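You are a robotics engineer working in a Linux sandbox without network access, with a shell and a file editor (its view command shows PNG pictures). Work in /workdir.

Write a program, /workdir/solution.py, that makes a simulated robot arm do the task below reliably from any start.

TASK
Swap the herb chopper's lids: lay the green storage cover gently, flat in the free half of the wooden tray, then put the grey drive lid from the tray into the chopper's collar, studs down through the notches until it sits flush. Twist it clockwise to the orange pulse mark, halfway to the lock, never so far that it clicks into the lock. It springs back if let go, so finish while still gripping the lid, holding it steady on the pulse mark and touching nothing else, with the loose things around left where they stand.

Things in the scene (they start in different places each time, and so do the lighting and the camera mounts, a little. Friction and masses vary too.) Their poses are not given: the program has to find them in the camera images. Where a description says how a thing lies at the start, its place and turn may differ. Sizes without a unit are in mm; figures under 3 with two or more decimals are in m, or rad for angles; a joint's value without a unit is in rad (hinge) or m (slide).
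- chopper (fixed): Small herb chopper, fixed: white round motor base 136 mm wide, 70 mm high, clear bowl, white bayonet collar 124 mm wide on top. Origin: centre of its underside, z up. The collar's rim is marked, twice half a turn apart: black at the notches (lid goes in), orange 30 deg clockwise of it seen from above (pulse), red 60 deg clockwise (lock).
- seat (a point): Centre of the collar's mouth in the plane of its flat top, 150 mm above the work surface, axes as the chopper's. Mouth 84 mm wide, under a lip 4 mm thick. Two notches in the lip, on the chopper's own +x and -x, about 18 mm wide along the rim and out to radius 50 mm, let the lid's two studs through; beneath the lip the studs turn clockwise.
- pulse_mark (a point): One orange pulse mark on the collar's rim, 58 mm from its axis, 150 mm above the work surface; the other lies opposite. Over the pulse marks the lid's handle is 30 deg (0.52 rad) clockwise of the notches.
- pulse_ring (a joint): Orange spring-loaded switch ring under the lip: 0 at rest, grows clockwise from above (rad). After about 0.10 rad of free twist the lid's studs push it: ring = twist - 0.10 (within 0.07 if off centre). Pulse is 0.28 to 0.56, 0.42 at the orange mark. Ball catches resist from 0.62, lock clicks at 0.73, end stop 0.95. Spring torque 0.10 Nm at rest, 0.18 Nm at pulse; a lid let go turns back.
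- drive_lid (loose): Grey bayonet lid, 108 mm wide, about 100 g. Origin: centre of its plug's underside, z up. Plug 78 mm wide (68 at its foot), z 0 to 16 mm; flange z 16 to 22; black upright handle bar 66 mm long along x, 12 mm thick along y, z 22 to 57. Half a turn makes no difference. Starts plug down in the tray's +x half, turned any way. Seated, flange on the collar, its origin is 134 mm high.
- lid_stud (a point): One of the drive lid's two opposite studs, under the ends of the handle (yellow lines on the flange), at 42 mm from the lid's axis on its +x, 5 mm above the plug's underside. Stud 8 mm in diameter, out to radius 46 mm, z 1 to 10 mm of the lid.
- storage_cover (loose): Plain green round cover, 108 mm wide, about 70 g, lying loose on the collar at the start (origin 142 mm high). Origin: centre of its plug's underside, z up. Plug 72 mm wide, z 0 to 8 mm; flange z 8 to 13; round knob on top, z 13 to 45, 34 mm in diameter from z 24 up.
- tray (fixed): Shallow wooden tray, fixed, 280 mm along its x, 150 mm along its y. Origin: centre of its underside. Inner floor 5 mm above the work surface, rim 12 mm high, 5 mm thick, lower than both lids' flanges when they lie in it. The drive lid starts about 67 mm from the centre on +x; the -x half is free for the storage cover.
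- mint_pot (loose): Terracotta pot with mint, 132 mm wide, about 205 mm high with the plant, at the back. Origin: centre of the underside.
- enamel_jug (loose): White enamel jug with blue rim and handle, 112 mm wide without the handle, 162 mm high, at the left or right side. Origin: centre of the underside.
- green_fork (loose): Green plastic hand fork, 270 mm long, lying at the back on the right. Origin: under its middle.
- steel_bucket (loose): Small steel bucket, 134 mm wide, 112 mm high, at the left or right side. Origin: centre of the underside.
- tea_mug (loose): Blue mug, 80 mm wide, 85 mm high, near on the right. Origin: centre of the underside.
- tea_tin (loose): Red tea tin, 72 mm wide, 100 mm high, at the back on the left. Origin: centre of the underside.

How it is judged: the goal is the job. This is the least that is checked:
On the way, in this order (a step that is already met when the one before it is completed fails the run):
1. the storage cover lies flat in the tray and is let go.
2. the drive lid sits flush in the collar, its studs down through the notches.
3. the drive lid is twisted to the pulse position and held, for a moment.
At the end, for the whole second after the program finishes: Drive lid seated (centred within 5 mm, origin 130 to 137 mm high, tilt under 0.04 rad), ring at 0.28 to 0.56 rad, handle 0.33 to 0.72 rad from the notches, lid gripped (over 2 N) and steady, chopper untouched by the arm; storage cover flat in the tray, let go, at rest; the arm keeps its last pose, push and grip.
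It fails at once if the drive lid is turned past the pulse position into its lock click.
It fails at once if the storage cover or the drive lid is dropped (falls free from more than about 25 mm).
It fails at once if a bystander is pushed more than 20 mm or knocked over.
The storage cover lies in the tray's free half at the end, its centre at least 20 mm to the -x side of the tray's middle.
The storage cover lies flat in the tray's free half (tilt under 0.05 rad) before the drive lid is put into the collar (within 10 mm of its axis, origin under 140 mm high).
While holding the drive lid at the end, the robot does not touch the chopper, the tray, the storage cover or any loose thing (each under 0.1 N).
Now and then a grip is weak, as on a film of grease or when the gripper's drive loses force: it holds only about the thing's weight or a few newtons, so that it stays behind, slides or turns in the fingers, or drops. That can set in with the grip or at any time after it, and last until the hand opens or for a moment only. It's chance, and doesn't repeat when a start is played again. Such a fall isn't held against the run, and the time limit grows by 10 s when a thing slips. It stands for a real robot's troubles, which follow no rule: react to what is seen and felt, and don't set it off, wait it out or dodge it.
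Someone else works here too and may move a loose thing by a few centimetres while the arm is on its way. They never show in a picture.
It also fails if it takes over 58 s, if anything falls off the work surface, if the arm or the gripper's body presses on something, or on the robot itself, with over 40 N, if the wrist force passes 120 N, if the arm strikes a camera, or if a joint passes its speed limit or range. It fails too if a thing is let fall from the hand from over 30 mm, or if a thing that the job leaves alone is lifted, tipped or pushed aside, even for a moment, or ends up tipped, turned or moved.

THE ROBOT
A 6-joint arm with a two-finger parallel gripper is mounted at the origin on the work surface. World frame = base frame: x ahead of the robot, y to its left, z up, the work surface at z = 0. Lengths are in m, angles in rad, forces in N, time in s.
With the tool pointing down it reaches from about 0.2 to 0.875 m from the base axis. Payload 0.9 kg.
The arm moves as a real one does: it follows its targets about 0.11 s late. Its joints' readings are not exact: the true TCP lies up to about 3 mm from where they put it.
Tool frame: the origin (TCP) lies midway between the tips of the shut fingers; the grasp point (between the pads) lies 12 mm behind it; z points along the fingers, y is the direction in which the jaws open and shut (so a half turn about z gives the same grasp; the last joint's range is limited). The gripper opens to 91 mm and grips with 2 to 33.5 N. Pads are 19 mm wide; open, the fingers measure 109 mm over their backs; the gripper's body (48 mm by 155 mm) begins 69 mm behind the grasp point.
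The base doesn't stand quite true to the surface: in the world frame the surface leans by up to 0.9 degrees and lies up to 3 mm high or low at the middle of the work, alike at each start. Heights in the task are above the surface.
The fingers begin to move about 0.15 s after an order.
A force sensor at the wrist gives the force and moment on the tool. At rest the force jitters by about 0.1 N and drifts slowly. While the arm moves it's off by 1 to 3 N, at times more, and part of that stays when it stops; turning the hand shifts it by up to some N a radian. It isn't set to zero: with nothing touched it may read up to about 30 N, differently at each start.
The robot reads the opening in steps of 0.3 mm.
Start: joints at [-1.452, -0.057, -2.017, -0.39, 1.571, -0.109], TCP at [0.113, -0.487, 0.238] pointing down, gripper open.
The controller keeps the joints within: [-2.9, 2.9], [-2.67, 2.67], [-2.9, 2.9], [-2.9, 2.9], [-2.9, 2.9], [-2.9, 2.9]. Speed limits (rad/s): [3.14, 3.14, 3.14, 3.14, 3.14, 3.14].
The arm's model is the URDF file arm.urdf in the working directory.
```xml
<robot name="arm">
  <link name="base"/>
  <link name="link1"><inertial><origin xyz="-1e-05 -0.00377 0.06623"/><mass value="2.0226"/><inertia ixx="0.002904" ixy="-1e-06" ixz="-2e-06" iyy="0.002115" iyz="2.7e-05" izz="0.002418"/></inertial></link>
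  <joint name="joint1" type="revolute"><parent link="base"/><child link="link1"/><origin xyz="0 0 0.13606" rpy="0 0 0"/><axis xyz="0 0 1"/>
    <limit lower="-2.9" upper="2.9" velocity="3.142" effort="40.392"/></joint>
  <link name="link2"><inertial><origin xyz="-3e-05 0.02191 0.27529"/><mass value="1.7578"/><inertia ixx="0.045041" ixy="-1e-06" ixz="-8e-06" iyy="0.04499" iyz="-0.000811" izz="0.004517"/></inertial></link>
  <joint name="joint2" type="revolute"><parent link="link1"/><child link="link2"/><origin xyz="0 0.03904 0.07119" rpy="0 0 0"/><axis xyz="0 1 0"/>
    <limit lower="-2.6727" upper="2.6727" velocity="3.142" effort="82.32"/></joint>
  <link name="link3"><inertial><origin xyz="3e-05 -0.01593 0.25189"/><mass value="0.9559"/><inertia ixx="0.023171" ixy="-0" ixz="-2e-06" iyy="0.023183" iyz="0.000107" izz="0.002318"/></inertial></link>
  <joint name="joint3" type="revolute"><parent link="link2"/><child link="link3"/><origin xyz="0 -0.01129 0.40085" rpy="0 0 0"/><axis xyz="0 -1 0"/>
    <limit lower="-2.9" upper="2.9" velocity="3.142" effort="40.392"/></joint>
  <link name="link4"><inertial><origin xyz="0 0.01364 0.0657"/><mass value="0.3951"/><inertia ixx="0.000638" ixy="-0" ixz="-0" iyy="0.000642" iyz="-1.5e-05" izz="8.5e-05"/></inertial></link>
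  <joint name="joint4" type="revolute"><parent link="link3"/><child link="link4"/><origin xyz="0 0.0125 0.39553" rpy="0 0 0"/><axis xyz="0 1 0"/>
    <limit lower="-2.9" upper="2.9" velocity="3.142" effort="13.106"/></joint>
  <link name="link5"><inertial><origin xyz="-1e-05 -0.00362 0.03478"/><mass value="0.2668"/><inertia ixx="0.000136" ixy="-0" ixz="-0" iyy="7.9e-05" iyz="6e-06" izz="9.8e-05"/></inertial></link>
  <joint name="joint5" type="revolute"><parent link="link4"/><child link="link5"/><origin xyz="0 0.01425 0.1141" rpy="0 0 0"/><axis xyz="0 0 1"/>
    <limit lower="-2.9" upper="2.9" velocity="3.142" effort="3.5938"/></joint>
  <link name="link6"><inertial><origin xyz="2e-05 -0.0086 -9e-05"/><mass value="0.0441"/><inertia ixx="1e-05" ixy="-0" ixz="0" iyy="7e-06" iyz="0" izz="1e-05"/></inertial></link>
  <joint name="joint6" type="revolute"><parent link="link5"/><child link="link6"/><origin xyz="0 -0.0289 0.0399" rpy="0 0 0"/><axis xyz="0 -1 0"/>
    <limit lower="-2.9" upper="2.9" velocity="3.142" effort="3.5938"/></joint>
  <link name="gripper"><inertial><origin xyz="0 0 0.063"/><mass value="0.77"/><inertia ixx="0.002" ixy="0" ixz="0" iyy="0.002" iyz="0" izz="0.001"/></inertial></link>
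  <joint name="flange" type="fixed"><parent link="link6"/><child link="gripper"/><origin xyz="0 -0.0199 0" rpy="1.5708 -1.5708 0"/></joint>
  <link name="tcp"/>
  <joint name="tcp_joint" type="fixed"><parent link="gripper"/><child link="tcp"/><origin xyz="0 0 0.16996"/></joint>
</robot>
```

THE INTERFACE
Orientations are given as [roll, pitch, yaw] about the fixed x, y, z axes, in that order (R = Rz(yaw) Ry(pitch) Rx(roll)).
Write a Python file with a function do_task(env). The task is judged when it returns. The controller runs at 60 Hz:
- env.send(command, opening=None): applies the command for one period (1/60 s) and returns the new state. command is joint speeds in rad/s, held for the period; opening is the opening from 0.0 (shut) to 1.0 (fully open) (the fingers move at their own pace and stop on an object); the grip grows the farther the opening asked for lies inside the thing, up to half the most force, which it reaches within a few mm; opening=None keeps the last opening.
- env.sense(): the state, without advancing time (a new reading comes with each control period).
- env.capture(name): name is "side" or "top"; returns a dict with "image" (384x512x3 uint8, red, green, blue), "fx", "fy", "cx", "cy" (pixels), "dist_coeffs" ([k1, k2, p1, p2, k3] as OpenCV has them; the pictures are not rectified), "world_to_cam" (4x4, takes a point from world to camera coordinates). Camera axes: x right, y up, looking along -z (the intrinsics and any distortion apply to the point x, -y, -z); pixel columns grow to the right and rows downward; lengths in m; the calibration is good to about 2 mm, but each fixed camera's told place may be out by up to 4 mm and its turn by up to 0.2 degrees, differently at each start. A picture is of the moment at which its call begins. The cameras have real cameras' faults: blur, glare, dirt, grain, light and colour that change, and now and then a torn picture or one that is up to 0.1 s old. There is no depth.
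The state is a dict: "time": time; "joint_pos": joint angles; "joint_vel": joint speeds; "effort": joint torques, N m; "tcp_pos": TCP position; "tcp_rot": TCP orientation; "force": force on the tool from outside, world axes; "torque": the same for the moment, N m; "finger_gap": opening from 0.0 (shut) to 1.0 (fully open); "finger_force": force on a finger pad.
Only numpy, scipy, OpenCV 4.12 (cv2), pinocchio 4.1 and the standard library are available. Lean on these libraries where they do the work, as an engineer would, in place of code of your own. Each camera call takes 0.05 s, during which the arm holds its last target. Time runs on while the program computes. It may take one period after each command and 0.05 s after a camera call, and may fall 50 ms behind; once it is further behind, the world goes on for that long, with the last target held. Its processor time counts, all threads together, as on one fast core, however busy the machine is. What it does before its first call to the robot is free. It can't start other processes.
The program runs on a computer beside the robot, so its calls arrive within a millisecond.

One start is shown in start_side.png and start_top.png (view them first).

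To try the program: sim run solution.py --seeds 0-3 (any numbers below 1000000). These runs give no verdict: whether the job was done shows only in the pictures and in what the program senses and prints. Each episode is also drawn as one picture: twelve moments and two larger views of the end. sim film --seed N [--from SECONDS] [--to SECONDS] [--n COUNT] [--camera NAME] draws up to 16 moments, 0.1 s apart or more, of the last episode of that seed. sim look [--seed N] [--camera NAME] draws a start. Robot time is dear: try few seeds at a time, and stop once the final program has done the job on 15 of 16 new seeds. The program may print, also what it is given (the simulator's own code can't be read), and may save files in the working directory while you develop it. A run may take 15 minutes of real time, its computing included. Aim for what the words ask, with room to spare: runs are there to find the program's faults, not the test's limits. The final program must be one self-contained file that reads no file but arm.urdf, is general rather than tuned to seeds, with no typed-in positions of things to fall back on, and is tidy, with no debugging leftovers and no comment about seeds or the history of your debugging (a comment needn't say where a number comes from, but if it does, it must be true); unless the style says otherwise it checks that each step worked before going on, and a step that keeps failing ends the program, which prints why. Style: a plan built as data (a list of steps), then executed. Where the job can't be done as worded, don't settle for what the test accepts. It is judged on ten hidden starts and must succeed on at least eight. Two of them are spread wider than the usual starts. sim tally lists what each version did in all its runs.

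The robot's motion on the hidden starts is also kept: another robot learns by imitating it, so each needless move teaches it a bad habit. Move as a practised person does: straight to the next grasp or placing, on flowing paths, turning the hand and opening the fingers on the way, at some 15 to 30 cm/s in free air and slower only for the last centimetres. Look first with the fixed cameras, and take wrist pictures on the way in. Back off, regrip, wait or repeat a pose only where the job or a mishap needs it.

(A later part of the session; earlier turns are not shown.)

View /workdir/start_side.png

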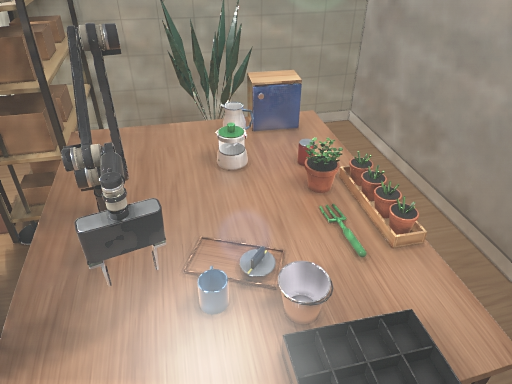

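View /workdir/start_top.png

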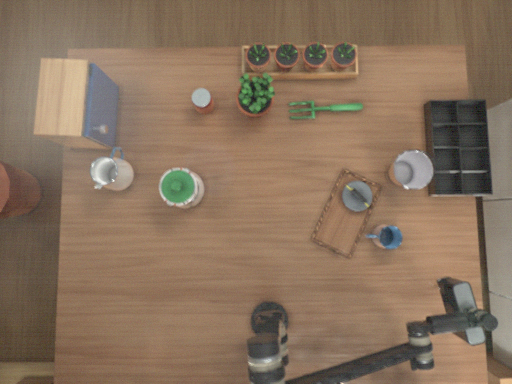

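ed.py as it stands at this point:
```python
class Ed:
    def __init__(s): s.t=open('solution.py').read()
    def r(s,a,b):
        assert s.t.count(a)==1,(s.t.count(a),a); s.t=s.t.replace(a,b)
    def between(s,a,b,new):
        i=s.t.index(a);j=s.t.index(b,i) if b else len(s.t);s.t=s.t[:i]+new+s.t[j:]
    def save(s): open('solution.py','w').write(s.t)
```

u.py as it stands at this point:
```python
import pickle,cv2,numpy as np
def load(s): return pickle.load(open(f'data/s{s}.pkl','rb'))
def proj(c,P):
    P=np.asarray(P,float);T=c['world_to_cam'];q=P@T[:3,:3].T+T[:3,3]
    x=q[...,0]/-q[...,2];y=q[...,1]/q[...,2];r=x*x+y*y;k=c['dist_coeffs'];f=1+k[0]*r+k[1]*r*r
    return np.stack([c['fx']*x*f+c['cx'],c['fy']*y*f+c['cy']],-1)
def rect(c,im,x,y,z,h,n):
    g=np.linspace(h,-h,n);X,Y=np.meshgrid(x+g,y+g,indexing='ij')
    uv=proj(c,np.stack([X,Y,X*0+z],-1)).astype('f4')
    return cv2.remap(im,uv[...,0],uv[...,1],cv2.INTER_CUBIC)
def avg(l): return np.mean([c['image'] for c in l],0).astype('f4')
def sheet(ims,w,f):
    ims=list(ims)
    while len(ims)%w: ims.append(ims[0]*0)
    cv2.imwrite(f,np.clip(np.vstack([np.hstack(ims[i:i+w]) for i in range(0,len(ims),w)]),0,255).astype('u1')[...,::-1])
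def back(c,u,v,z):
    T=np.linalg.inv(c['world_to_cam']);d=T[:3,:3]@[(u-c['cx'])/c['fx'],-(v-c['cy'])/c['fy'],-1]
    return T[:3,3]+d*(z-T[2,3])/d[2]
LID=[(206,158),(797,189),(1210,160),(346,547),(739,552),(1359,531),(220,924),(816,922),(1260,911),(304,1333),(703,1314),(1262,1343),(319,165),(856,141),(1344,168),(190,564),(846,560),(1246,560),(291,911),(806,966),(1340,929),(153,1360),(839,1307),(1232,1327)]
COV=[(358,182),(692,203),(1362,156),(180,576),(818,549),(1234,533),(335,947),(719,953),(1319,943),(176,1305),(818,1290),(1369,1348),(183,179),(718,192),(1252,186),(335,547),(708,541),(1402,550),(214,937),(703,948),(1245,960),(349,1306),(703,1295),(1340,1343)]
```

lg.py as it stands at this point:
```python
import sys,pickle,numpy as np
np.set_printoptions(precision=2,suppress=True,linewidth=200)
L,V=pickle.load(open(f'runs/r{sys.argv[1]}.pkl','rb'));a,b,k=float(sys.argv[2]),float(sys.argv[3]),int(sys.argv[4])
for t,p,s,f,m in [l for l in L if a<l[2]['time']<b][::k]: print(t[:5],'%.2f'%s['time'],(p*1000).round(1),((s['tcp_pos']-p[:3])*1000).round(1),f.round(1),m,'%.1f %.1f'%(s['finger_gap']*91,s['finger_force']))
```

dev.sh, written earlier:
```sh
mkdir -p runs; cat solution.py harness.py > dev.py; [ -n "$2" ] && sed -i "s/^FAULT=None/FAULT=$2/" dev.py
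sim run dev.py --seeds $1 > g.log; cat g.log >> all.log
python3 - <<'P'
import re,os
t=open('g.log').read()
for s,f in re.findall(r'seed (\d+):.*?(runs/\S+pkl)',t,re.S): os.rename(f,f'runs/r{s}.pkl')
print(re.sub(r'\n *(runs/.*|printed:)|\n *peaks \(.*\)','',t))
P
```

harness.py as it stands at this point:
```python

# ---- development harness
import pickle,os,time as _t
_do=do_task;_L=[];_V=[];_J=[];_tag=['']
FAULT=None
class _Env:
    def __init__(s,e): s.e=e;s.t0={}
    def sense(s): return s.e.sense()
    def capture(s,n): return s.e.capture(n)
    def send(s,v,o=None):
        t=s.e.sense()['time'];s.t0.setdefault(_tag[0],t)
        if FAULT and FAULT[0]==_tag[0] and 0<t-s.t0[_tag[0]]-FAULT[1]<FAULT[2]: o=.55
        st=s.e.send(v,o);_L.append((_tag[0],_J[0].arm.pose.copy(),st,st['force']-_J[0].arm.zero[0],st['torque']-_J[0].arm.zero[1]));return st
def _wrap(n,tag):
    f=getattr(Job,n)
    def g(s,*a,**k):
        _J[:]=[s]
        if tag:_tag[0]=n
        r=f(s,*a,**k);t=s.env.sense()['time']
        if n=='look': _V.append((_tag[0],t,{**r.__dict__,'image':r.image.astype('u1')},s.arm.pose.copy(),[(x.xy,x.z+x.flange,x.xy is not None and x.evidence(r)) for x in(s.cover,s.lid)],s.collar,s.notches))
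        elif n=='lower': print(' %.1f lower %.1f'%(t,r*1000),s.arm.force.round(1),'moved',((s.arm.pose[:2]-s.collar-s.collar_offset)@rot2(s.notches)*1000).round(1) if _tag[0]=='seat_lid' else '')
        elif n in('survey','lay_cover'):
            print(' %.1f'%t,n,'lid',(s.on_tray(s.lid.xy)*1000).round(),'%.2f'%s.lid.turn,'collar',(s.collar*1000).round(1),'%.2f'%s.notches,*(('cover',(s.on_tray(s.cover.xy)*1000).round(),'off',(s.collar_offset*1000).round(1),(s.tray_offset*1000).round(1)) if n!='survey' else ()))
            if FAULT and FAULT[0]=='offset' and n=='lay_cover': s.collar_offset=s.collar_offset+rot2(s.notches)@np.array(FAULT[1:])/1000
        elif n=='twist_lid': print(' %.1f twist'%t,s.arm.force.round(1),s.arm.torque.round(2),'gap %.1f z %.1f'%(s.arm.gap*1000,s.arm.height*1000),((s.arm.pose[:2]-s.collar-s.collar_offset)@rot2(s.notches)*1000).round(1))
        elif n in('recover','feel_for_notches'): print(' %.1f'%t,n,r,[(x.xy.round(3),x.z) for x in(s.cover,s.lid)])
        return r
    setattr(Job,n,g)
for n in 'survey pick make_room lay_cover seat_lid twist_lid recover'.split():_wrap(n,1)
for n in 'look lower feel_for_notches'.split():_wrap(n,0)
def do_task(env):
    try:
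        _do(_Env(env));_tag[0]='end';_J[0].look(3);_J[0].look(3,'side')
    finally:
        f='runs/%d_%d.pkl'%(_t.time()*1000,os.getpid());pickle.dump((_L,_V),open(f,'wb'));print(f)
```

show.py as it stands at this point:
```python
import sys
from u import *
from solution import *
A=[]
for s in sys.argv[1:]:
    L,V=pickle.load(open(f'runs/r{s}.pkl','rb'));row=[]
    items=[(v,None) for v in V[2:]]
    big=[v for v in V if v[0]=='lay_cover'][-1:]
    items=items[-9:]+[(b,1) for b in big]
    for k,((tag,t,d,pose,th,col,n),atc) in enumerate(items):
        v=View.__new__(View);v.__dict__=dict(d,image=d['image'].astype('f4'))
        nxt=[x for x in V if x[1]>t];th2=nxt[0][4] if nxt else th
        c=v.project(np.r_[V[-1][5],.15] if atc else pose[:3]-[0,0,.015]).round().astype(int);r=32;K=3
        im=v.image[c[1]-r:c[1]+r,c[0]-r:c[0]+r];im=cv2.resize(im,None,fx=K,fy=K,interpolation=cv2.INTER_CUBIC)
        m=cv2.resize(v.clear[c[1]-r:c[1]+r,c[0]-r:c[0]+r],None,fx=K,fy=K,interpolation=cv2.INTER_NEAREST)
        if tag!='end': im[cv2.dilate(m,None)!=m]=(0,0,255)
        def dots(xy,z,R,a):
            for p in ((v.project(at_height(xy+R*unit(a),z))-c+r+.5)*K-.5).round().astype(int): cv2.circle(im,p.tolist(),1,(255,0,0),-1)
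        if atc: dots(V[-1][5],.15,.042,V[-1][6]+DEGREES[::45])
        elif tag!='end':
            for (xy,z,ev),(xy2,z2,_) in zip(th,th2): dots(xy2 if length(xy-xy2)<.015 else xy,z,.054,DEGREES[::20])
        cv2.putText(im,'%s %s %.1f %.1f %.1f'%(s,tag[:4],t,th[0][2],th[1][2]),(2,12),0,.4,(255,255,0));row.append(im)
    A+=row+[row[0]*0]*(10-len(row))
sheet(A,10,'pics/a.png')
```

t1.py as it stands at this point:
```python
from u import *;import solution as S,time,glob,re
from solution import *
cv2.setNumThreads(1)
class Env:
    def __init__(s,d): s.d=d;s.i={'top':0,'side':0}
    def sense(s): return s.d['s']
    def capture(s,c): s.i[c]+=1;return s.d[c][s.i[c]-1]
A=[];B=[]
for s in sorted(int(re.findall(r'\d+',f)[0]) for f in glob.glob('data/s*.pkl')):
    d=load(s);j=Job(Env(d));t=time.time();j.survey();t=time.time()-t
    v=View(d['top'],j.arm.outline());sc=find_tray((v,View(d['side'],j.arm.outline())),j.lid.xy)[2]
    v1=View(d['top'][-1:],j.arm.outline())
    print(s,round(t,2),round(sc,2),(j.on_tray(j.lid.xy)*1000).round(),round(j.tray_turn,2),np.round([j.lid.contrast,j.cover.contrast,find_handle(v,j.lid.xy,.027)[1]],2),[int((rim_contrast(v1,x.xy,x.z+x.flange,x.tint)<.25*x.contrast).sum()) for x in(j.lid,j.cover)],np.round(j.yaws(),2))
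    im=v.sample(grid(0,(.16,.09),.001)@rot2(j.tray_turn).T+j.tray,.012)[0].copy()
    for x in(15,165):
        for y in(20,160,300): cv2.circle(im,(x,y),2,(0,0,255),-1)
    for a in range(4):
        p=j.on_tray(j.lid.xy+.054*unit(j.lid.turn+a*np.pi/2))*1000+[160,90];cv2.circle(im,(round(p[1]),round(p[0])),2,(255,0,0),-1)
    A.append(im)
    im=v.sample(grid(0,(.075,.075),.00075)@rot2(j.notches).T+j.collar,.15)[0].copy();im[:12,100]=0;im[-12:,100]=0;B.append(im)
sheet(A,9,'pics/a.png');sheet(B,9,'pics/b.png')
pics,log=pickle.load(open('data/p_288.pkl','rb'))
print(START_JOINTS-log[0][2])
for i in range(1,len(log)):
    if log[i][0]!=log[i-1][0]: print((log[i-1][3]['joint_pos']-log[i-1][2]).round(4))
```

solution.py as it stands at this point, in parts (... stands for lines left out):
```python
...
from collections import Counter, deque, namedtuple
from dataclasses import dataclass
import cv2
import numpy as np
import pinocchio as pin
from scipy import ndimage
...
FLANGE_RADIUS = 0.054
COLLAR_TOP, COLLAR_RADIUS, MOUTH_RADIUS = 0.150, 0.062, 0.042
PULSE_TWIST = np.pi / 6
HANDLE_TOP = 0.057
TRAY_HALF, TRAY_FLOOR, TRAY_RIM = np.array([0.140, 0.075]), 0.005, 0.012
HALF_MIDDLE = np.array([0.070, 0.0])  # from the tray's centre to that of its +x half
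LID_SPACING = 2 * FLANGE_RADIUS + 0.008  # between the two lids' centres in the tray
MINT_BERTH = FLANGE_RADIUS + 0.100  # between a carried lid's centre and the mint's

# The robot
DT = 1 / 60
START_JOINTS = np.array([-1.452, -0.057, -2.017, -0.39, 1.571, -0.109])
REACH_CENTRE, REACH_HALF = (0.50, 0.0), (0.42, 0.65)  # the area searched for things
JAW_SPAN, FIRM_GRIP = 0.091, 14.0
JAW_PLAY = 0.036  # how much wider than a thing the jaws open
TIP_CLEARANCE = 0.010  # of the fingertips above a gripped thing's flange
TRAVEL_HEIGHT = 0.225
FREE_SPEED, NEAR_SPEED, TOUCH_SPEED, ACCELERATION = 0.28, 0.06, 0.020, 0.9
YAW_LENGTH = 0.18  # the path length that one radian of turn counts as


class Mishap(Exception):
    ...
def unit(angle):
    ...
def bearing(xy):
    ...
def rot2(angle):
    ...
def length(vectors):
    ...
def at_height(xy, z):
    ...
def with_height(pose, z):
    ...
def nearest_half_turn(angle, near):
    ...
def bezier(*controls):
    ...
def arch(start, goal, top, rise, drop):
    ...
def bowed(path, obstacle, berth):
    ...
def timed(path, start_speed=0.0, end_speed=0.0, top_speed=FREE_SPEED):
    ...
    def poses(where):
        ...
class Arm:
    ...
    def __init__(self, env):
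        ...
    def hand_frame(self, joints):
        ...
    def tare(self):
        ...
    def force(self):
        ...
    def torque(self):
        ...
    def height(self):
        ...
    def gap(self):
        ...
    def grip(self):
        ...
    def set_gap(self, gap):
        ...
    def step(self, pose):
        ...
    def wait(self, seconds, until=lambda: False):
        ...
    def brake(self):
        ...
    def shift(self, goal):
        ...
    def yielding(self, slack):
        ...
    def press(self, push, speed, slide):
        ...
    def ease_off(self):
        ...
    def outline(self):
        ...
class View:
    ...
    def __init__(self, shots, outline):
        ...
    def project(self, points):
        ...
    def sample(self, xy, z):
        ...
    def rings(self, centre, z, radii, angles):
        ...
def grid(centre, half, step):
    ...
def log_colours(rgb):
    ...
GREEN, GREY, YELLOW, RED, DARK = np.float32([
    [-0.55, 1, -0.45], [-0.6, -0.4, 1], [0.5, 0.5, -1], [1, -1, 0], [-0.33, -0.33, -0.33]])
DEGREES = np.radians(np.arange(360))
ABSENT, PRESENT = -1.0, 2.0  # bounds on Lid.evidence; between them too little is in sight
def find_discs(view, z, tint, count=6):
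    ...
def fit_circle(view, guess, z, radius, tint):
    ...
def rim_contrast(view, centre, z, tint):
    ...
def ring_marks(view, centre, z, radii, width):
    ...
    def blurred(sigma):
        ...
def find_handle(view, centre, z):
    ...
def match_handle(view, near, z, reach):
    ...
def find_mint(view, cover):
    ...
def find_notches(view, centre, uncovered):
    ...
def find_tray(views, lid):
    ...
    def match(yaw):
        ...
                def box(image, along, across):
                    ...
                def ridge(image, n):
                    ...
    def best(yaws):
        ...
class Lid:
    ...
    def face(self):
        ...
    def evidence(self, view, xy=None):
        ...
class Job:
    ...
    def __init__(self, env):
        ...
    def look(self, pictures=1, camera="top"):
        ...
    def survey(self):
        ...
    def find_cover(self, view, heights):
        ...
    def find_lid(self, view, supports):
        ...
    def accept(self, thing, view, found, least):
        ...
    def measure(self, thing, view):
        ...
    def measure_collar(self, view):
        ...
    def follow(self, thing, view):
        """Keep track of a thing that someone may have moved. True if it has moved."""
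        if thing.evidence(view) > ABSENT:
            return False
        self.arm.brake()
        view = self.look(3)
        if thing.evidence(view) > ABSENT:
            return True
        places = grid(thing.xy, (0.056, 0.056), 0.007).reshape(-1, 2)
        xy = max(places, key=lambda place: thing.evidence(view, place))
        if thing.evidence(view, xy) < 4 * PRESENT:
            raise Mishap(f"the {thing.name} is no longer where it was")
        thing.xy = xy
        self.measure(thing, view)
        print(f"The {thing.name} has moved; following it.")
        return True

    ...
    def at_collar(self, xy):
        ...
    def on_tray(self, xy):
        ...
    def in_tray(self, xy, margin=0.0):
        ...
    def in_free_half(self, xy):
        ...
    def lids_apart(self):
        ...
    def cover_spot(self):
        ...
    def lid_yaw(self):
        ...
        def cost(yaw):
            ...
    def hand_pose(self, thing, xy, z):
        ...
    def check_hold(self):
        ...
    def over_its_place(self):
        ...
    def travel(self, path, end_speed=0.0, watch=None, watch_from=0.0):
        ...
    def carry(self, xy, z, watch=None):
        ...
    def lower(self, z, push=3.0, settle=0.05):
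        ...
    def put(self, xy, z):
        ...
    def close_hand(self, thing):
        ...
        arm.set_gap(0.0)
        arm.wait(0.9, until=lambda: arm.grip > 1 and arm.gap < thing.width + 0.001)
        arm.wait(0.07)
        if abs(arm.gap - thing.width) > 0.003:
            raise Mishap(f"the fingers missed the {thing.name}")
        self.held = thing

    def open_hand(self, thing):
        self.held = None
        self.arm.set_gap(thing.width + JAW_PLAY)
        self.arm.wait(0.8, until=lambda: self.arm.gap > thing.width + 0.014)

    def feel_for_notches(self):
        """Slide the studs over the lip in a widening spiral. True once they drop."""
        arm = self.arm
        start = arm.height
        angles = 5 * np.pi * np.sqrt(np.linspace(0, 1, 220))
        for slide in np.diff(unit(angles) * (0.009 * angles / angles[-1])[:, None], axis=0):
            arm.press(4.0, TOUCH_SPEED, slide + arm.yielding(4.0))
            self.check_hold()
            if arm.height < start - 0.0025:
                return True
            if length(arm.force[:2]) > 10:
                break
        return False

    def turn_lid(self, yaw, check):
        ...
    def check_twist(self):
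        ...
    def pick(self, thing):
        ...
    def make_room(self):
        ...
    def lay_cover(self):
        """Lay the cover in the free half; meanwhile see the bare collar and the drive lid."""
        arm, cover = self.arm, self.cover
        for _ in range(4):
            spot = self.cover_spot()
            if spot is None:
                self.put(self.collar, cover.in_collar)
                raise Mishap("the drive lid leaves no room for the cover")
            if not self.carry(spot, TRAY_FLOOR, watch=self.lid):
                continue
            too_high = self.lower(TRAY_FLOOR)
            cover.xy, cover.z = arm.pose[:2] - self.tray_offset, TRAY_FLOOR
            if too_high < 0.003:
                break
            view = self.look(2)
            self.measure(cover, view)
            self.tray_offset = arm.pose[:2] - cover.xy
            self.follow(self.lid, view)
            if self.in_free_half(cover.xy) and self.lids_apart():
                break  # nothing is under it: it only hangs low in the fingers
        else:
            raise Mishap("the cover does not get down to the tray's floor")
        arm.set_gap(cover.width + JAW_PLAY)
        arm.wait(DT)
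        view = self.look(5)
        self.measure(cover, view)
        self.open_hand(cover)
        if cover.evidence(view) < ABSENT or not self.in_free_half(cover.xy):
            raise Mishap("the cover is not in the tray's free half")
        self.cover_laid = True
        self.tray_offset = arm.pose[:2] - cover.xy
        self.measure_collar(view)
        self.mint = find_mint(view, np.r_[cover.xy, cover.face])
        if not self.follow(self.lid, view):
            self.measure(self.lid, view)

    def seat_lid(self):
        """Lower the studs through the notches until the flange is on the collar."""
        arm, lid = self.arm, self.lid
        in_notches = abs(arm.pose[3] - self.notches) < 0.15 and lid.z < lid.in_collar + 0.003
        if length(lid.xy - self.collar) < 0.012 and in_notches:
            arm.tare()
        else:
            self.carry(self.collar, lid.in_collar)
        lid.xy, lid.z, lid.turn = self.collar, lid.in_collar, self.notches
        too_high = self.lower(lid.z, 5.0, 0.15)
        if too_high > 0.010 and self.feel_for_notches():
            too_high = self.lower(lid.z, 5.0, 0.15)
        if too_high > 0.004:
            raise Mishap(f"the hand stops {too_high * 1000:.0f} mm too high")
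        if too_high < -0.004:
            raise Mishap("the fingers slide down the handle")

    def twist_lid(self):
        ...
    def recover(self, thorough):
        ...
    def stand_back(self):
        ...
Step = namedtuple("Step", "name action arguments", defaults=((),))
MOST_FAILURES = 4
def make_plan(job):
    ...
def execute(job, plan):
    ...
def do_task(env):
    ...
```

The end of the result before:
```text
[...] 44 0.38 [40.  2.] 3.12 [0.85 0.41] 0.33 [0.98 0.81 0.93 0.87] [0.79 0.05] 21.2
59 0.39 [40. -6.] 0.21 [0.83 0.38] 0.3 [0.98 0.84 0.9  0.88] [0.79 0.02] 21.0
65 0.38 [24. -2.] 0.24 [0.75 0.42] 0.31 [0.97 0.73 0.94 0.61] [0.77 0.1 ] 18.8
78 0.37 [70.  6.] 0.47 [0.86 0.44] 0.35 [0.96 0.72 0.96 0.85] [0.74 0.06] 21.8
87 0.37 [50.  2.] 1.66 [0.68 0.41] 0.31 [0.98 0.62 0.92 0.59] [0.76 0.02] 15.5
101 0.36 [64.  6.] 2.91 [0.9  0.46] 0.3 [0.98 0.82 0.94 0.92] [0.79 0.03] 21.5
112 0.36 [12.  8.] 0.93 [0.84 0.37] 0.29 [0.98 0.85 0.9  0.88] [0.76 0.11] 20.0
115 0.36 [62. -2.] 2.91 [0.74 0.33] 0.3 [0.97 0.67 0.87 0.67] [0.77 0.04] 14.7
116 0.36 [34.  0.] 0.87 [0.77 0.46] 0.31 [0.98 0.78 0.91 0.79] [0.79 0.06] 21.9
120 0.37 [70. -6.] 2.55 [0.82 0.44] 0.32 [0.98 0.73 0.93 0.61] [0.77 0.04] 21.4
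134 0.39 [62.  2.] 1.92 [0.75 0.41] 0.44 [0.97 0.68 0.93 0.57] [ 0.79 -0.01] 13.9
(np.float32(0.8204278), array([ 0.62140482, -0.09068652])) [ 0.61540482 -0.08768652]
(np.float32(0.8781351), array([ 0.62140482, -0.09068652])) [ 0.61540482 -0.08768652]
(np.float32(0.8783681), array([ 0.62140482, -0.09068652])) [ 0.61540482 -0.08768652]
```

```bash
cd /workdir; python3 - <<'E'
from ed import *
e=Ed()
e.r('from dataclasses','from contextlib import suppress\nfrom dataclasses')
e.r('''        found = [(score, xy, z) for z in heights
''','''        found = [(score - 0.5 * mottling(view, xy, z + cover.flange), xy, z) for z in heights
''')
e.r('cover, view, found, 0.7)','cover, view, found, 0.75)')
e.r('lid, view, found, 0.5)','lid, view, found, 0.55)')
e.r('if self.collar is None or self.at_collar(xy) == (z == cover.in_collar)]','''if self.collar is None or (self.at_collar(xy) == (z == cover.in_collar)
                                            and length(xy - self.mint) > 0.09)]''')
e.r('def ring_marks','''def mottling(view, centre, z):
    """How uneven a disc's brightness is: little on a lid, much on foliage."""
    rgb, _ = view.rings(centre, z, (0.028, 0.036, 0.044), DEGREES[::6])
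    return np.std(log_colours(rgb) @ DARK)


def ring_marks''')
e.r('''        for thing in (cover, lid):
            thing.fallen''','''        if length(lid.xy - self.collar) < 0.012:  # the plug is in the mouth
            lid.xy = self.collar
        for thing in (cover, lid):
            thing.fallen''')
e.save()
E
bash dev.sh 139,21,200; bash dev.sh 210 "('offset',0,7.5)"; bash dev.sh 211 "('offset',-8,-3)"; bash dev.sh 212,213 "('lay_cover',0.9,0.4)";  bash dev.sh 214 "('seat_lid',0.7,0.4)"; bash dev.sh 215 "('seat_lid',1.3,0.4)"
```

```text
seed 139: ran (19.32 s, 0.42 s of it while the program computed): {'wrist_N': 6.81, 'joint_speed': 0.32}
     0.9 survey lid [72. -8.] 1.78 collar [ 595.6 -199.5] -0.59
     7.9 lower -1.1 [-0.9 -0.5  4.5] moved 
     8.2 lay_cover lid [72. -8.] 1.78 collar [ 595.9 -199.5] -0.59 cover [-70.   1.] off [-1.2 -0.1] [-1.3 -1.4]
    'seat the drive lid' failed: the grip on the drive lid is weak.
     11.3 lower -5.2 [-0.6  0.1  3.6] moved 
     11.7 recover None [(array([0.552, 0.163]), 0.005), (array([0.696, 0.119]), 0.005)]
     16.1 lower -1.3 [-0.8  1.   5.1] moved [-0.  0.]
     17.7 twist [-0.2 -2.3  6.1] [-0.42  0.24  0.19] gap 11.9 z 163.1 [-0.  0.]
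    Done: holding the drive lid on the pulse mark.
seed 21: ran (27.92 s, 0.42 s of it while the program computed): {'wrist_N': 5.93, 'joint_speed': 0.31}
     0.8 survey lid [-60.  -6.] 0.73 collar [ 586.6 -291.5] -0.58
     8.2 lower 1.0 [-1.4 -0.2  3.7] moved 
     17.7 lower -2.3 [-0.7 -0.4  4.8] moved 
     18.0 lay_cover lid [68.  2.] 0.73 collar [ 587.2 -292.7] -0.58 cover [-72.   2.] off [-3.8 -3.8] [-2.5 -6.7]
     24.7 lower 1.3 [0.5 0.  4.2] moved [-0.  0.]
     26.3 twist [ 0.1 -0.8  5.9] [-0.06 -0.19  0.47] gap 11.9 z 167.2 [-0.  0.]
    Done: holding the drive lid on the pulse mark.
seed 200: ran (18.12 s, 0.42 s of it while the program computed): {'wrist_N': 5.9, 'joint_speed': 0.23}
     0.9 survey lid [62. -2.] 2.95 collar [615.5 -87.6] -0.45
     8.0 lower -1.4 [-0.9 -0.6  5. ] moved 
     8.3 lay_cover lid [62. -2.] 2.95 collar [615.4 -87.7] -0.45 cover [-72.   0.] off [1.2 3.8] [2.6 3.2]
    'seat the drive lid' failed: the grip on the drive lid is weak.
     11.1 recover None [(array([0.524, 0.197]), 0.005), (array([0.654, 0.175]), 0.005)]
     14.9 lower -0.1 [-0.9  0.4  4.1] moved [-0. -0.]
     16.5 twist [ 2.1 -0.3  6.1] [ 0.42 -0.19 -0.11] gap 11.9 z 165.9 [0.4 0.2]
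    Done: holding the drive lid on the pulse mark.
seed 21 drawn, picture: /workdir/pics/film_54_21.png
seed 139 drawn, picture: /workdir/pics/film_54_139.png
seed 200 drawn, picture: /workdir/pics/film_54_200.png
3 run

seed 210: ran (20.0 s, 0.38 s of it while the program computed): {'wrist_N': 7.25, 'joint_speed': 0.3}
     0.8 survey lid [34. -8.] 1.75 collar [435.5 281. ] 0.16
     9.7 lower 1.3 [-0.2  0.2  4.1] moved 
     10.0 lay_cover lid [35. -8.] 1.76 collar [435.2 281.3] 0.16 cover [-85.  -6.] off [0.2 2.2] [-0.7  7.7]
     16.8 lower -2.2 [ 0.1 -1.1  3.6] moved [-2.  -2.6]
     18.4 twist [4.4 1.2 4.9] [ 0.19 -0.67  0.08] gap 11.9 z 163.8 [-1.9 -2.7]
    Done: holding the drive lid on the pulse mark.
seed 210 drawn, picture: /workdir/pics/film_55_210.png
1 run

seed 211: ran (19.46 s, 0.41 s of it while the program computed): {'wrist_N': 6.97, 'joint_speed': 0.28}
     0.9 survey lid [36. -6.] 1.73 collar [ 555.1 -248.1] 0.19
     8.8 lower -3.1 [-1.8 -1.1  7.5] moved 
     9.1 lay_cover lid [37. -6.] 1.73 collar [ 555.5 -248.6] 0.19 cover [-89.   2.] off [-0.4  1.6] [5.  0.2]
     15.0 lower 11.8 [3.3 2.3 4.2] moved [2.7 1.4]
     15.5 feel_for_notches True [(array([0.314, 0.248]), 0.005), (array([ 0.556, -0.249]), 0.134)]
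     16.3 lower 1.9 [-0.8  0.3  4.5] moved [7.4 1.6]
     17.9 twist [1.7 3.7 6.7] [ 0.68 -0.55  0.26] gap 11.9 z 167.7 [9.  2.2]
    Done: holding the drive lid on the pulse mark.
seed 211 drawn, picture: /workdir/pics/film_56_211.png
1 run

seed 212: ran (26.39 s, 0.79 s of it while the program computed): {'wrist_N': 6.95, 'joint_speed': 0.43}
     0.8 survey lid [50.  2.] 1.92 collar [545.2 234.6] 0.40
    'lay the cover in the tray' failed: the storage cover slipped out of the fingers.
     10.1 recover None [(array([0.441, 0.102]), 0.0), (array([ 0.467, -0.188]), 0.005)]
     16.7 lower -0.4 [-1.2  1.2  8.4] moved 
     17.0 lay_cover lid [51.  2.] 1.94 collar [545.3 235.3] 0.40 cover [-70.   0.] off [-0.8 -1.2] [-0.7 -1.2]
     23.2 lower 0.5 [ 0.4 -0.9  3.1] moved [0. 0.]
     24.7 twist [0.5 0.5 6.7] [-0.08 -0.17  0.35] gap 11.9 z 166.1 [0. 0.]
    Done: holding the drive lid on the pulse mark.
seed 213: ran (30.67 s, 0.81 s of it while the program computed): {'wrist_N': 7.63, 'joint_speed': 0.26}
     0.8 survey lid [10. 10.] 2.27 collar [585.3 243. ] -0.14
     6.5 lower 0.5 [-1.8  0.7  3.6] moved 
    'lay the cover in the tray' failed: the storage cover slipped out of the fingers.
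     15.0 recover None [(array([0.543, 0.065]), 0.0), (array([ 0.628, -0.174]), 0.005)]
     21.1 lower -0.3 [-1.5  0.7  5.8] moved 
     21.4 lay_cover lid [70.  0.] 2.27 collar [585.8 243.7] -0.14 cover [-70.  -5.] off [-3.4 -3.3] [-1.3  1.4]
     27.4 lower -0.8 [-0.5 -0.8  4.4] moved [-0.1 -0.1]
     29.0 twist [0.2 5.8 5.9] [ 0.84 -0.05  0.3 ] gap 11.9 z 165.1 [0.  0.5]
    Done: holding the drive lid on the pulse mark.
seed 212 drawn, picture: /workdir/pics/film_58_212.png
seed 213 drawn, picture: /workdir/pics/film_58_213.png
2 run

seed 214: ran (32.97 s, 0.82 s of it while the program computed): {'wrist_N': 9.12, 'joint_speed': 0.37}
     0.9 survey lid [24.  0.] 2.23 collar [ 585.6 -285.2] 0.56
     7.4 lower 0.3 [-0.8 -0.4  4.3] moved 
     16.3 lower -2.3 [-1.  -0.5  4.1] moved 
     16.6 lay_cover lid [67. -6.] 2.23 collar [ 586.4 -286. ] 0.56 cover [-69.  -6.] off [0.4 2. ] [1.8 7.9]
    'seat the drive lid' failed: the drive lid slipped out of the fingers.
     23.0 recover None [(array([0.41, 0.3 ]), 0.005), (array([0.488, 0.077]), 0.0)]
     29.7 lower 1.8 [-0.2  0.9  3.8] moved [0. 0.]
     31.3 twist [0.4 1.4 6.1] [-0.1  -0.15  0.28] gap 11.9 z 167.6 [-0.5  3.1]
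    Done: holding the drive lid on the pulse mark.
seed 214 drawn, picture: /workdir/pics/film_59_214.png
1 run

seed 215: ran (24.67 s, 0.72 s of it while the program computed): {'wrist_N': 7.96, 'joint_speed': 0.43}
     0.8 survey lid [32. -2.] 2.86 collar [ 445.2 -189. ] 0.49
     7.7 lower -0.4 [-0.7 -0.3  4.8] moved 
     8.0 lay_cover lid [32. -2.] 2.86 collar [ 445.7 -189.7] 0.49 cover [-86.   1.] off [ 3.6 -1.7] [ 1.9 -2.5]
    'seat the drive lid' failed: the drive lid slipped out of the fingers.
     15.0 recover None [(array([0.483, 0.14 ]), 0.005), (array([ 0.513, -0.065]), 0.0)]
     21.5 lower -0.3 [-3.   1.1  7.6] moved [-2.8  0.9]
     23.1 twist [ 3. -1.  6.] [-0.34 -0.39  0.27] gap 11.9 z 165.7 [-3.2  1.4]
    Done: holding the drive lid on the pulse mark.
seed 215 drawn, picture: /workdir/pics/film_60_215.png
1 run
```

```bash
cd /workdir; python3 - <<'E'
from ed import *
e=Ed()
e.r('too_high > 0.004','too_high > 0.005');e.r('too_high < -0.004','too_high < -0.0045');e.r('too_high > 0.010','too_high > 0.009')
e.save()
h=open('harness.py').read()
h=h.replace("        return r\n    setattr","""        if FAULT and FAULT[0]=='belief' and n==FAULT[1] and not _done and (n!='follow' or s.cover_laid and _tag[0]=='pick'):
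            _done.append(1);s.lid.xy=s.lid.xy+rot2(s.tray_turn)@np.array(FAULT[2:])/1000;s.lid.turn+=.2
        return r\n    setattr""").replace("FAULT=None","_done=[]\nFAULT=None").replace("o=.55","o=FAULT[3] if len(FAULT)>3 else .55")
open('harness.py','w').write(h)
E
bash dev.sh 215 "('belief','survey',35,0)"; bash dev.sh 213 "('belief','survey',35,0)"; bash dev.sh 216 "('belief','lay_cover',-25,10)"; bash dev.sh 217 "('twist_lid',0.8,0.5,0.14)"; bash dev.sh 202 "('seat_lid',1.75,0.4)"; bash dev.sh 204 "('lay_cover',1.15,0.4)"; bash dev.sh 205 "('lay_cover',0.35,0.4)"
cat > sp.py <<'E'
import sys
from u import *
A=[]
for s in sys.argv[1:]:
    L,V=pickle.load(open(f'runs/r{s}.pkl','rb'));t=np.array([l[2]['time'] for l in L]);p=np.array([l[2]['tcp_pos'] for l in L]);v=np.linalg.norm(np.diff(p,axis=0),axis=1)/np.diff(t)
    im=np.full((330,1500,3),255,'u1')
    for y in(.1,.2,.3): im[int(325-y*1000)]=200
    for x in range(0,1500,60): im[:,x]=220
    for y,c in((v,(255,0,0)),(p[1:,2],(0,0,255)),(np.array([l[2]['finger_gap']*.091 for l in L[1:]]),(0,150,0))): cv2.polylines(im,[np.c_[t[1:]*60,325-y*1000].astype('i4')],0,c)
    A.append(im)
sheet(A,1,'pics/b.png')
E
python3 sp.py 210 139 200
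```

View /workdir/pics/b.png

```text
seed 215: ran (17.62 s, 0.44 s of it while the program computed): {'wrist_N': 7.79, 'joint_speed': 0.34}
     0.9 survey lid [32. -2.] 2.86 collar [ 445.2 -189. ] 0.49
    The drive lid has moved; following it.
     8.2 lower -0.4 [-0.1 -0.6  4.5] moved 
     8.5 lay_cover lid [32. -2.] 2.86 collar [ 445.7 -189.7] 0.49 cover [-86.   1.] off [ 3.7 -1.8] [ 2.  -2.5]
     14.4 lower -0.6 [-2.   0.4  5.8] moved [-2.4  1.3]
     16.0 twist [ 5.  -0.9  5.3] [-0.51 -0.77  0.27] gap 11.9 z 165.4 [-2.4  1.5]
    Done: holding the drive lid on the pulse mark.
seed 215 drawn, picture: /workdir/pics/film_61_215.png
1 run

seed 213: ran (33.62 s, 0.51 s of it while the program computed): {'wrist_N': 6.08, 'joint_speed': 0.25}
     0.9 survey lid [10. 10.] 2.27 collar [585.3 243. ] -0.14
    The drive lid has moved; following it.
     11.0 lower -0.1 [-0.7 -0.9  2.2] moved 
    'lay the cover in the tray' failed: the drive lid leaves no room for the cover.
     11.4 recover None [(array([0.585, 0.244]), 0.142), (array([ 0.578, -0.142]), 0.005)]
     16.7 lower 0.6 [-1.8  0.2  3.5] moved 
     24.1 lower -0.6 [-1.2  0.1  5.1] moved 
     24.4 lay_cover lid [67. -4.] 2.27 collar [585.8 243.7] -0.14 cover [-71.  -6.] off [-3.3 -3.7] [-0.2  0.9]
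     30.4 lower -0.8 [ 0.1 -0.5  4.3] moved [-0. -0.]
     31.9 twist [-1.8  1.9  6.3] [0.09 0.25 0.29] gap 11.9 z 165.1 [-0. -0.]
    Done: holding the drive lid on the pulse mark.
seed 213 drawn, picture: /workdir/pics/film_62_213.png
1 run

seed 216: ran (23.07 s, 0.44 s of it while the program computed): {'wrist_N': 7.34, 'joint_speed': 0.26}
     0.8 survey lid [-32.  10.] 0.44 collar [568.  -83.8] 0.14
     7.4 lower 0.8 [-1.8 -0.5  4.7] moved 
     13.8 lower -1.8 [-2.1 -0.8  7.6] moved 
     14.1 lay_cover lid [70.  2.] 0.44 collar [567.8 -84.3] 0.14 cover [-72.  -0.] off [-0.4 -1.8] [ 1.3 -1.7]
    The drive lid has moved; following it.
     19.8 lower 0.3 [-0.6  0.3  3.8] moved [0. 0.]
     21.4 twist [-2.2 -1.6  7.9] [-0.    0.16  0.36] gap 11.9 z 166.3 [-0.7 -0.5]
    Done: holding the drive lid on the pulse mark.
seed 216 drawn, picture: /workdir/pics/film_63_216.png
1 run

seed 217: ran (21.22 s, 0.42 s of it while the program computed): {'wrist_N': 6.85, 'joint_speed': 0.24}
     0.9 survey lid [50. -2.] 0.68 collar [ 513.4 -295.9] 0.23
     8.2 lower -1.7 [-1.5 -0.6  6.2] moved 
     8.5 lay_cover lid [50. -2.] 0.68 collar [ 513.5 -296.3] 0.23 cover [-69.   1.] off [ 2.4 -2.5] [ 1.6 -3.5]
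     14.6 lower 0.6 [-3.2  0.5  6. ] moved [-2.1  0. ]
    'twist to the pulse mark' failed: the drive lid is not held firmly.
     16.9 recover None [(array([0.44 , 0.183]), 0.005), (array([ 0.514, -0.296]), 0.134)]
     18.0 lower -0.6 [ 0.6 -0.4  4.3] moved [-0.  0.]
     19.6 twist [-0.1 -2.8  5.6] [-0.38 -0.    0.27] gap 11.9 z 165.4 [ 0.5 -1.2]
    Done: holding the drive lid on the pulse mark.
seed 217 drawn, picture: /workdir/pics/film_64_217.png
1 run

seed 202: ran (18.95 s, 0.37 s of it while the program computed): {'wrist_N': 21.97, 'joint_speed': 0.3}
     0.8 survey lid [56. -6.] 0.12 collar [ 489.  -180.2] 0.28
     7.8 lower -1.9 [-1.5 -1.2  8. ] moved 
     8.1 lay_cover lid [56. -6.] 0.14 collar [ 489.2 -180.6] 0.27 cover [-69.   2.] off [0.  4.5] [-0.8  2.4]
     14.3 lower -6.4 [-0.3  0.1  5.3] moved [-0.  0.]
    'seat the drive lid' failed: the fingers slide down the handle.
     14.6 recover None [(array([0.367, 0.107]), 0.005), (array([ 0.489, -0.181]), 0.134)]
     15.8 lower -2.6 [ 0.4 -0.3  4.7] moved [-0.  0.]
     17.4 twist [ 0.4 -2.2  5.9] [-0.44  0.02  0.27] gap 11.9 z 163.4 [ 0.7 -0.8]
    Done: holding the drive lid on the pulse mark.
seed 202 drawn, picture: /workdir/pics/film_65_202.png
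1 run

seed 204: ran (18.22 s, 0.77 s of it while the program computed): {'wrist_N': 6.43, 'joint_speed': 0.37}
     0.9 survey lid [34.  2.] 2.13 collar [ 486.2 -160.5] -0.38
    'lay the cover in the tray' failed: the storage cover slipped out of the fingers.
     9.1 recover None [(array([0.383, 0.101]), 0.005), (array([0.506, 0.09 ]), 0.005)]
     15.0 lower 0.3 [-0.8  0.5  4. ] moved [-0.  0.]
     16.6 twist [-2.  -2.8  6.6] [-0.41  0.35  0.24] gap 11.9 z 166.3 [-0.  -0.2]
    Done: holding the drive lid on the pulse mark.
seed 204 drawn, picture: /workdir/pics/film_66_204.png
1 run

seed 205: ran (25.32 s, 0.8 s of it while the program computed): {'wrist_N': 6.32, 'joint_speed': 0.29}
     0.8 survey lid [42. -4.] 2.57 collar [ 504.  -203.1] -0.44
    'lay the cover in the tray' failed: the storage cover slipped out of the fingers.
     8.1 recover None [(array([ 0.503, -0.171]), 0.142), (array([0.486, 0.266]), 0.005)]
     15.8 lower -8.1 [-1.3 -1.3  6.1] moved 
     16.1 lay_cover lid [42. -4.] 2.57 collar [ 503.8 -203.9] -0.44 cover [-82.  -2.] off [-4.1  0. ] [ 0.4 -0.1]
     22.1 lower 0.9 [-0.6  0.7  4.3] moved [-0.1  0. ]
     23.7 twist [-0.2  1.   6.2] [0.15 0.36 0.17] gap 11.9 z 166.9 [-0.1  0. ]
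    Done: holding the drive lid on the pulse mark.
seed 205 drawn, picture: /workdir/pics/film_67_205.png
1 run
```

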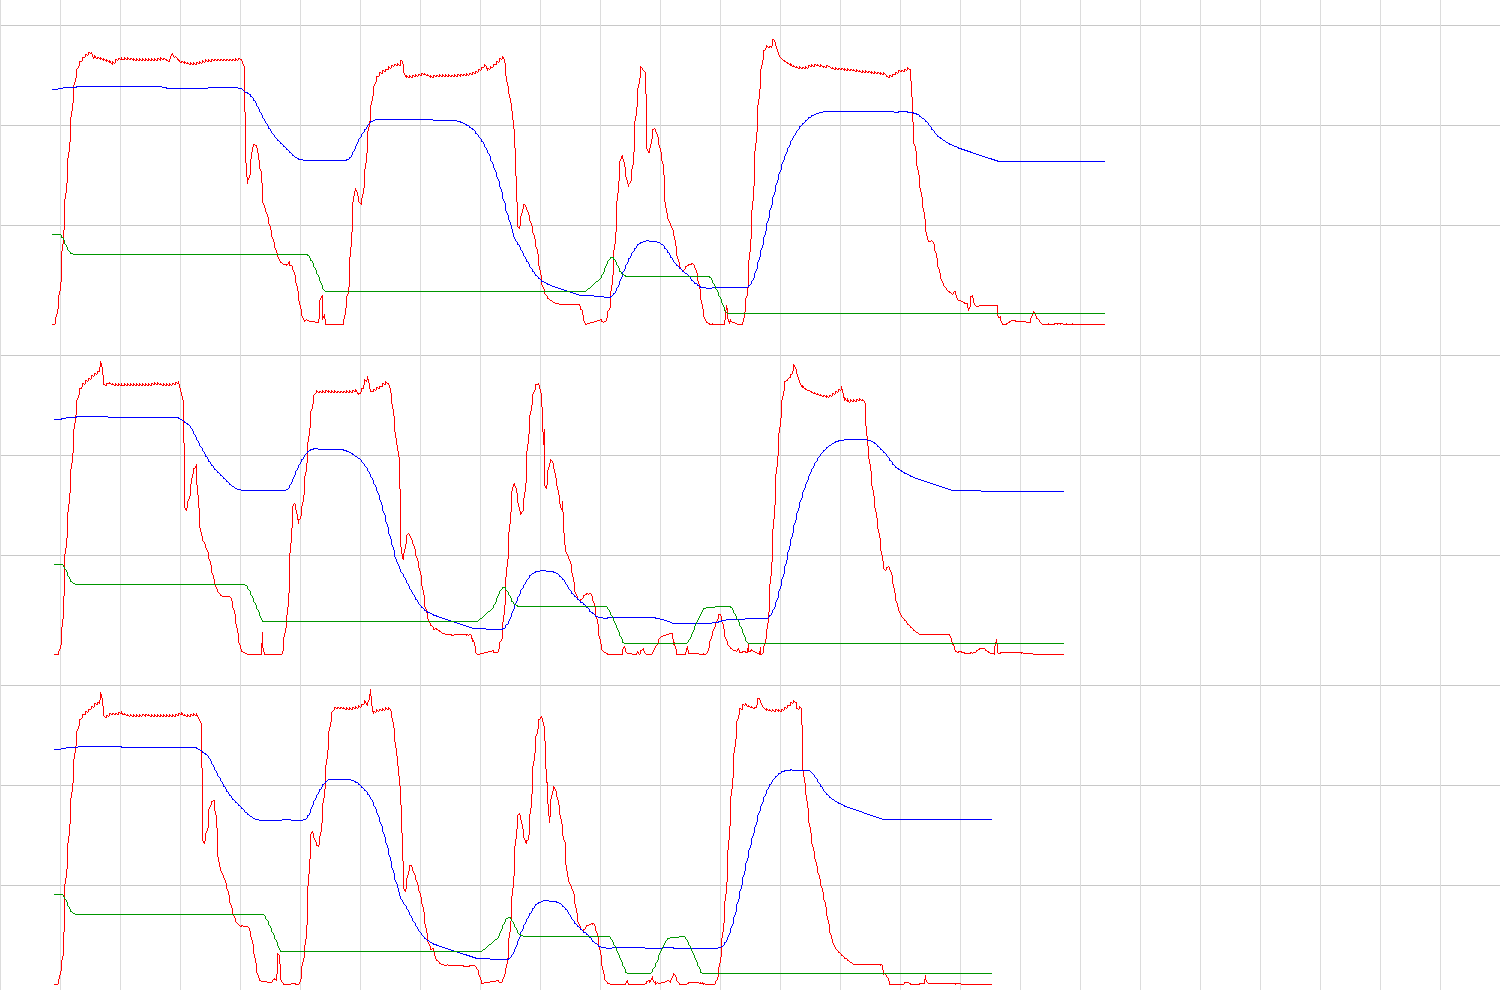

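```bash
cd /workdir; python3 lg.py 202 12 15.9 5; python3 - <<'E'
from ed import *
e=Ed()
e.r('JAW_PLAY = 0.036','JAW_PLAY = 0.040')
e.between('    def open_hand','    def feel_for','''    def open_hand(self, thing):
        """Let go, opening as wide as is needed to reach over `thing`."""
        self.held = None
        self.arm.set_gap(thing.width + JAW_PLAY)
        self.arm.wait(0.8, until=lambda: self.arm.gap > thing.width + 0.75 * JAW_PLAY)

''')
e.r('''        arm.set_gap(cover.width + JAW_PLAY)
        arm.wait(DT)
''','''        arm.set_gap(self.lid.width + JAW_PLAY)
        arm.wait(DT)  # the fingers open while the pictures are taken
''')
e.r('        self.open_hand(cover)\n','        self.open_hand(self.lid)\n')
e.r('may have moved. True if it has moved."""','may have moved. True if the arm stopped for it."""')
e.save()
E
```

```text
seat_ 12.02 [ 489.1 -157.8  211.8  263. ] [-1.5 21.9  0.4] [ 0.2 -0.5 -1.2] [ 0.02 -0.01  0.  ] 11.9 16.7
seat_ 12.10 [ 489.2 -168.7  207.3  267.5] [-1.5 16.6  3.3] [ 0.1 -0.8 -1.6] [-0.01 -0.02  0.  ] 11.9 16.7
seat_ 12.18 [ 489.3 -174.8  200.5  270. ] [-1.4 10.6  6.3] [ 0.4 -0.2 -1.4] [-0.02 -0.01  0.  ] 11.9 16.7
seat_ 12.27 [ 489.3 -176.1  193.4  270.5] [-0.4  4.2  8.4] [-0.1 -0.8 -1.4] [-0.03 -0.03 -0.01] 11.9 16.7
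seat_ 12.35 [ 489.3 -176.1  188.   270.5] [0.3 1.  8. ] [ 0.2 -0.2 -0.7] [ 0.01 -0.03 -0.  ] 18.9 0.0
seat_ 12.43 [ 489.3 -176.1  184.8  270.5] [0.1 0.5 5.3] [0.2 0.1 0.1] [0.05 0.01 0.01] 30.5 0.0
seat_ 12.52 [ 489.3 -176.1  182.   270.5] [0.  0.3 3.9] [ 0.3 -0.2  0.7] [ 0.05 -0.    0.  ] 42.7 0.0
seat_ 12.60 [ 489.3 -176.1  179.8  270.5] [-0.   0.3  3. ] [0.4 0.6 0.4] [ 0.05 -0.01 -0.  ] 48.9 0.0
seat_ 12.68 [ 489.3 -176.1  177.9  270.5] [-0.1  0.2  2.5] [0.5 0.4 0.7] [ 0.05 -0.   -0.01] 48.1 0.0
seat_ 12.77 [ 489.3 -176.1  176.3  270.5] [-0.1  0.2  2.1] [-0.1  0.3  0.5] [0.05 0.   0.  ] 38.5 0.0
seat_ 12.85 [ 489.3 -176.1  174.8  270.5] [-0.2  0.1  1.8] [0.1 0.3 0.5] [0.05 0.01 0.  ] 26.6 0.0
seat_ 12.93 [ 489.3 -176.1  173.3  270.5] [-0.2 -0.   1.8] [0.3 0.4 0.7] [-0.1  -0.11 -0.  ] 14.5 0.8
seat_ 13.02 [ 489.3 -176.1  173.9  270.5] [ 0.5 -0.3  1. ] [-1.3  0.8  5.4] [ 0.04  0.29 -0.  ] 11.9 16.7
seat_ 13.10 [ 489.3 -176.1  173.8  270.5] [ 0.6 -0.3  1.1] [-0.9  0.8  4.2] [ 0.04  0.19 -0.02] 11.9 16.7
seat_ 13.18 [ 489.3 -176.1  173.2  270.5] [ 0.2 -0.3  1. ] [0.1 0.4 0.9] [-0.03 -0.04 -0.01] 11.9 3.7
seat_ 13.27 [ 489.3 -176.1  171.8  270.5] [-0.6 -0.1  0.9] [0.2 0.2 0.7] [-0.03 -0.03  0.01] 12.1 2.7
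seat_ 13.35 [ 489.3 -176.1  170.4  270.5] [-0.8 -0.   0.9] [0.1 0.3 0.7] [-0.04 -0.02  0.01] 12.1 2.7
seat_ 13.43 [ 489.3 -176.1  168.9  270.5] [-0.7 -0.   1. ] [0.3 0.4 0.9] [-0.02 -0.01  0.02] 12.1 2.7
seat_ 13.52 [ 489.3 -176.1  167.5  270.5] [-0.6 -0.   1.1] [0.1 0.3 1. ] [ 0.01 -0.01  0.01] 12.1 2.7
seat_ 13.60 [ 489.3 -176.1  166.1  270.5] [-0.5  0.   1.2] [0.1 0.5 0.6] [ 0.01 -0.    0.  ] 12.1 2.7
seat_ 13.68 [ 489.3 -176.1  164.7  270.5] [-0.4  0.   1.3] [0.2 0.5 0.9] [ 0.01 -0.    0.01] 12.1 2.7
seat_ 13.77 [ 489.3 -176.1  163.3  270.5] [-0.4  0.   1.4] [-0.1  0.5  0.7] [ 0.   -0.02  0.  ] 12.1 2.7
seat_ 13.85 [ 489.3 -176.1  161.9  270.5] [-0.3  0.   1.4] [0.2 0.4 1.1] [-0.   -0.01  0.  ] 12.1 2.7
seat_ 13.93 [ 489.3 -176.1  160.5  270.5] [-0.3  0.   1.4] [0.2 0.1 0.8] [ 0.02 -0.02  0.  ] 12.1 2.7
seat_ 14.02 [ 489.3 -176.1  159.1  270.5] [-0.3  0.   1.5] [0.1 0.2 0.7] [ 0.   -0.02  0.01] 12.1 2.7
seat_ 14.10 [ 489.3 -176.1  158.   270.5] [0.1 0.1 1.7] [-0.3  0.6  2.6] [ 0.05  0.03 -0.  ] 12.1 2.8
seat_ 14.18 [ 489.3 -176.1  157.7  270.5] [1.  0.3 1.9] [ 0.1 -0.2  3.9] [-0.09 -0.02 -0.01] 11.9 2.8
seat_ 14.27 [ 489.3 -176.1  157.7  270.5] [1.3 0.4 1.9] [-0.3  0.1  5.3] [-0.    0.02 -0.01] 11.9 3.1
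recov 14.35 [ 489.3 -176.1  157.7  270.5] [1.4 0.4 1.9] [-0.4  0.4  6.2] [ 0.07  0.04 -0.01] 12.1 3.2
recov 14.43 [ 489.3 -176.1  157.7  270.5] [1.4 0.4 1.9] [-0.5  0.6  6. ] [0.05 0.03 0.  ] 12.1 3.0
recov 14.52 [ 489.3 -176.1  157.7  270.5] [1.8 1.4 1.9] [-1.3  1.4  7.4] [ 0.19  0.27 -0.04] 15.3 3.6
recov 14.60 [ 489.3 -176.1  157.7  270.5] [2.4 2.8 1.9] [-4.2  7.6 11.1] [ 1.33  0.76 -0.04] 25.8 5.5
pick 14.68 [ 489.3 -176.1  159.3  270.5] [3.  6.2 0.5] [ 0.5  1.9 -0.7] [ 0.26 -0.06  0.04] 37.7 6.6
pick 14.77 [ 489.3 -176.1  163.5  270.5] [ 2.8  6.9 -3.5] [ 6.7 -1.9 -6.8] [-0.49 -1.23  0.13] 46.0 3.4
pick 14.85 [ 489.3 -176.1  164.6  270.5] [ 0.1  4.1 -4.5] [  7.2 -10.3 -13.2] [-1.76 -1.21  0.08] 47.6 0.2
pick 14.93 [ 489.3 -176.1  164.6  270.5] [-1.6  2.  -4.1] [  6.8 -10.7 -13.4] [-1.81 -1.15  0.07] 47.8 0.0
pick 15.02 [ 489.3 -176.1  164.6  270.5] [-1.8  0.4 -3.2] [  7.  -10.5 -13.7] [-1.82 -1.16  0.07] 44.7 0.0
pick 15.10 [ 489.3 -176.1  164.6  270.5] [-1.7 -0.9 -2.3] [  7.  -10.3 -13.7] [-1.81 -1.17  0.06] 34.1 0.0
pick 15.18 [ 489.3 -176.1  164.6  270.5] [-1.5 -1.2 -1.6] [  6.8 -10.6 -13.6] [-1.81 -1.16  0.06] 22.2 0.0
pick 15.27 [ 489.3 -176.1  164.6  270.5] [-1.3 -1.4 -1. ] [  6.4 -10.7 -13.4] [-1.9  -1.12  0.07] 11.9 16.7
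seat_ 15.35 [ 489.3 -176.1  164.3  270.5] [-1.2 -1.2 -0.6] [-0.2 -0.1 -0.2] [0.   0.02 0.01] 11.9 16.7
seat_ 15.43 [ 489.3 -176.1  162.6  270.5] [-1.1 -1.   1. ] [-0.2 -0.  -0.2] [-0.    0.03  0.01] 11.9 16.7
seat_ 15.52 [ 489.3 -176.1  161.   270.5] [-0.2 -1.   3.1] [-0.2 -0.3 -0.3] [0.02 0.01 0.01] 11.9 16.7
seat_ 15.60 [ 489.3 -176.1  159.4  270.5] [ 0.5 -1.   4. ] [-1.3  0.2  3.3] [-0.01  0.4  -0.01] 11.9 16.7
seat_ 15.68 [ 489.3 -176.1  162.3  270.5] [ 1.  -1.1  1.1] [-0.5  0.2  3.8] [-0.    0.27 -0.02] 11.9 16.7
seat_ 15.77 [ 489.3 -176.1  162.2  270.5] [ 0.9 -1.   1.3] [ 0.4 -0.3  4.7] [-0.14  0.07  0.01] 11.9 16.7
twist 15.85 [ 489.3 -176.1  162.2  264.6] [ 0.8 -1.   1.2] [ 0.7 -0.5  5.4] [-0.18  0.02  0.01] 11.9 16.7
```

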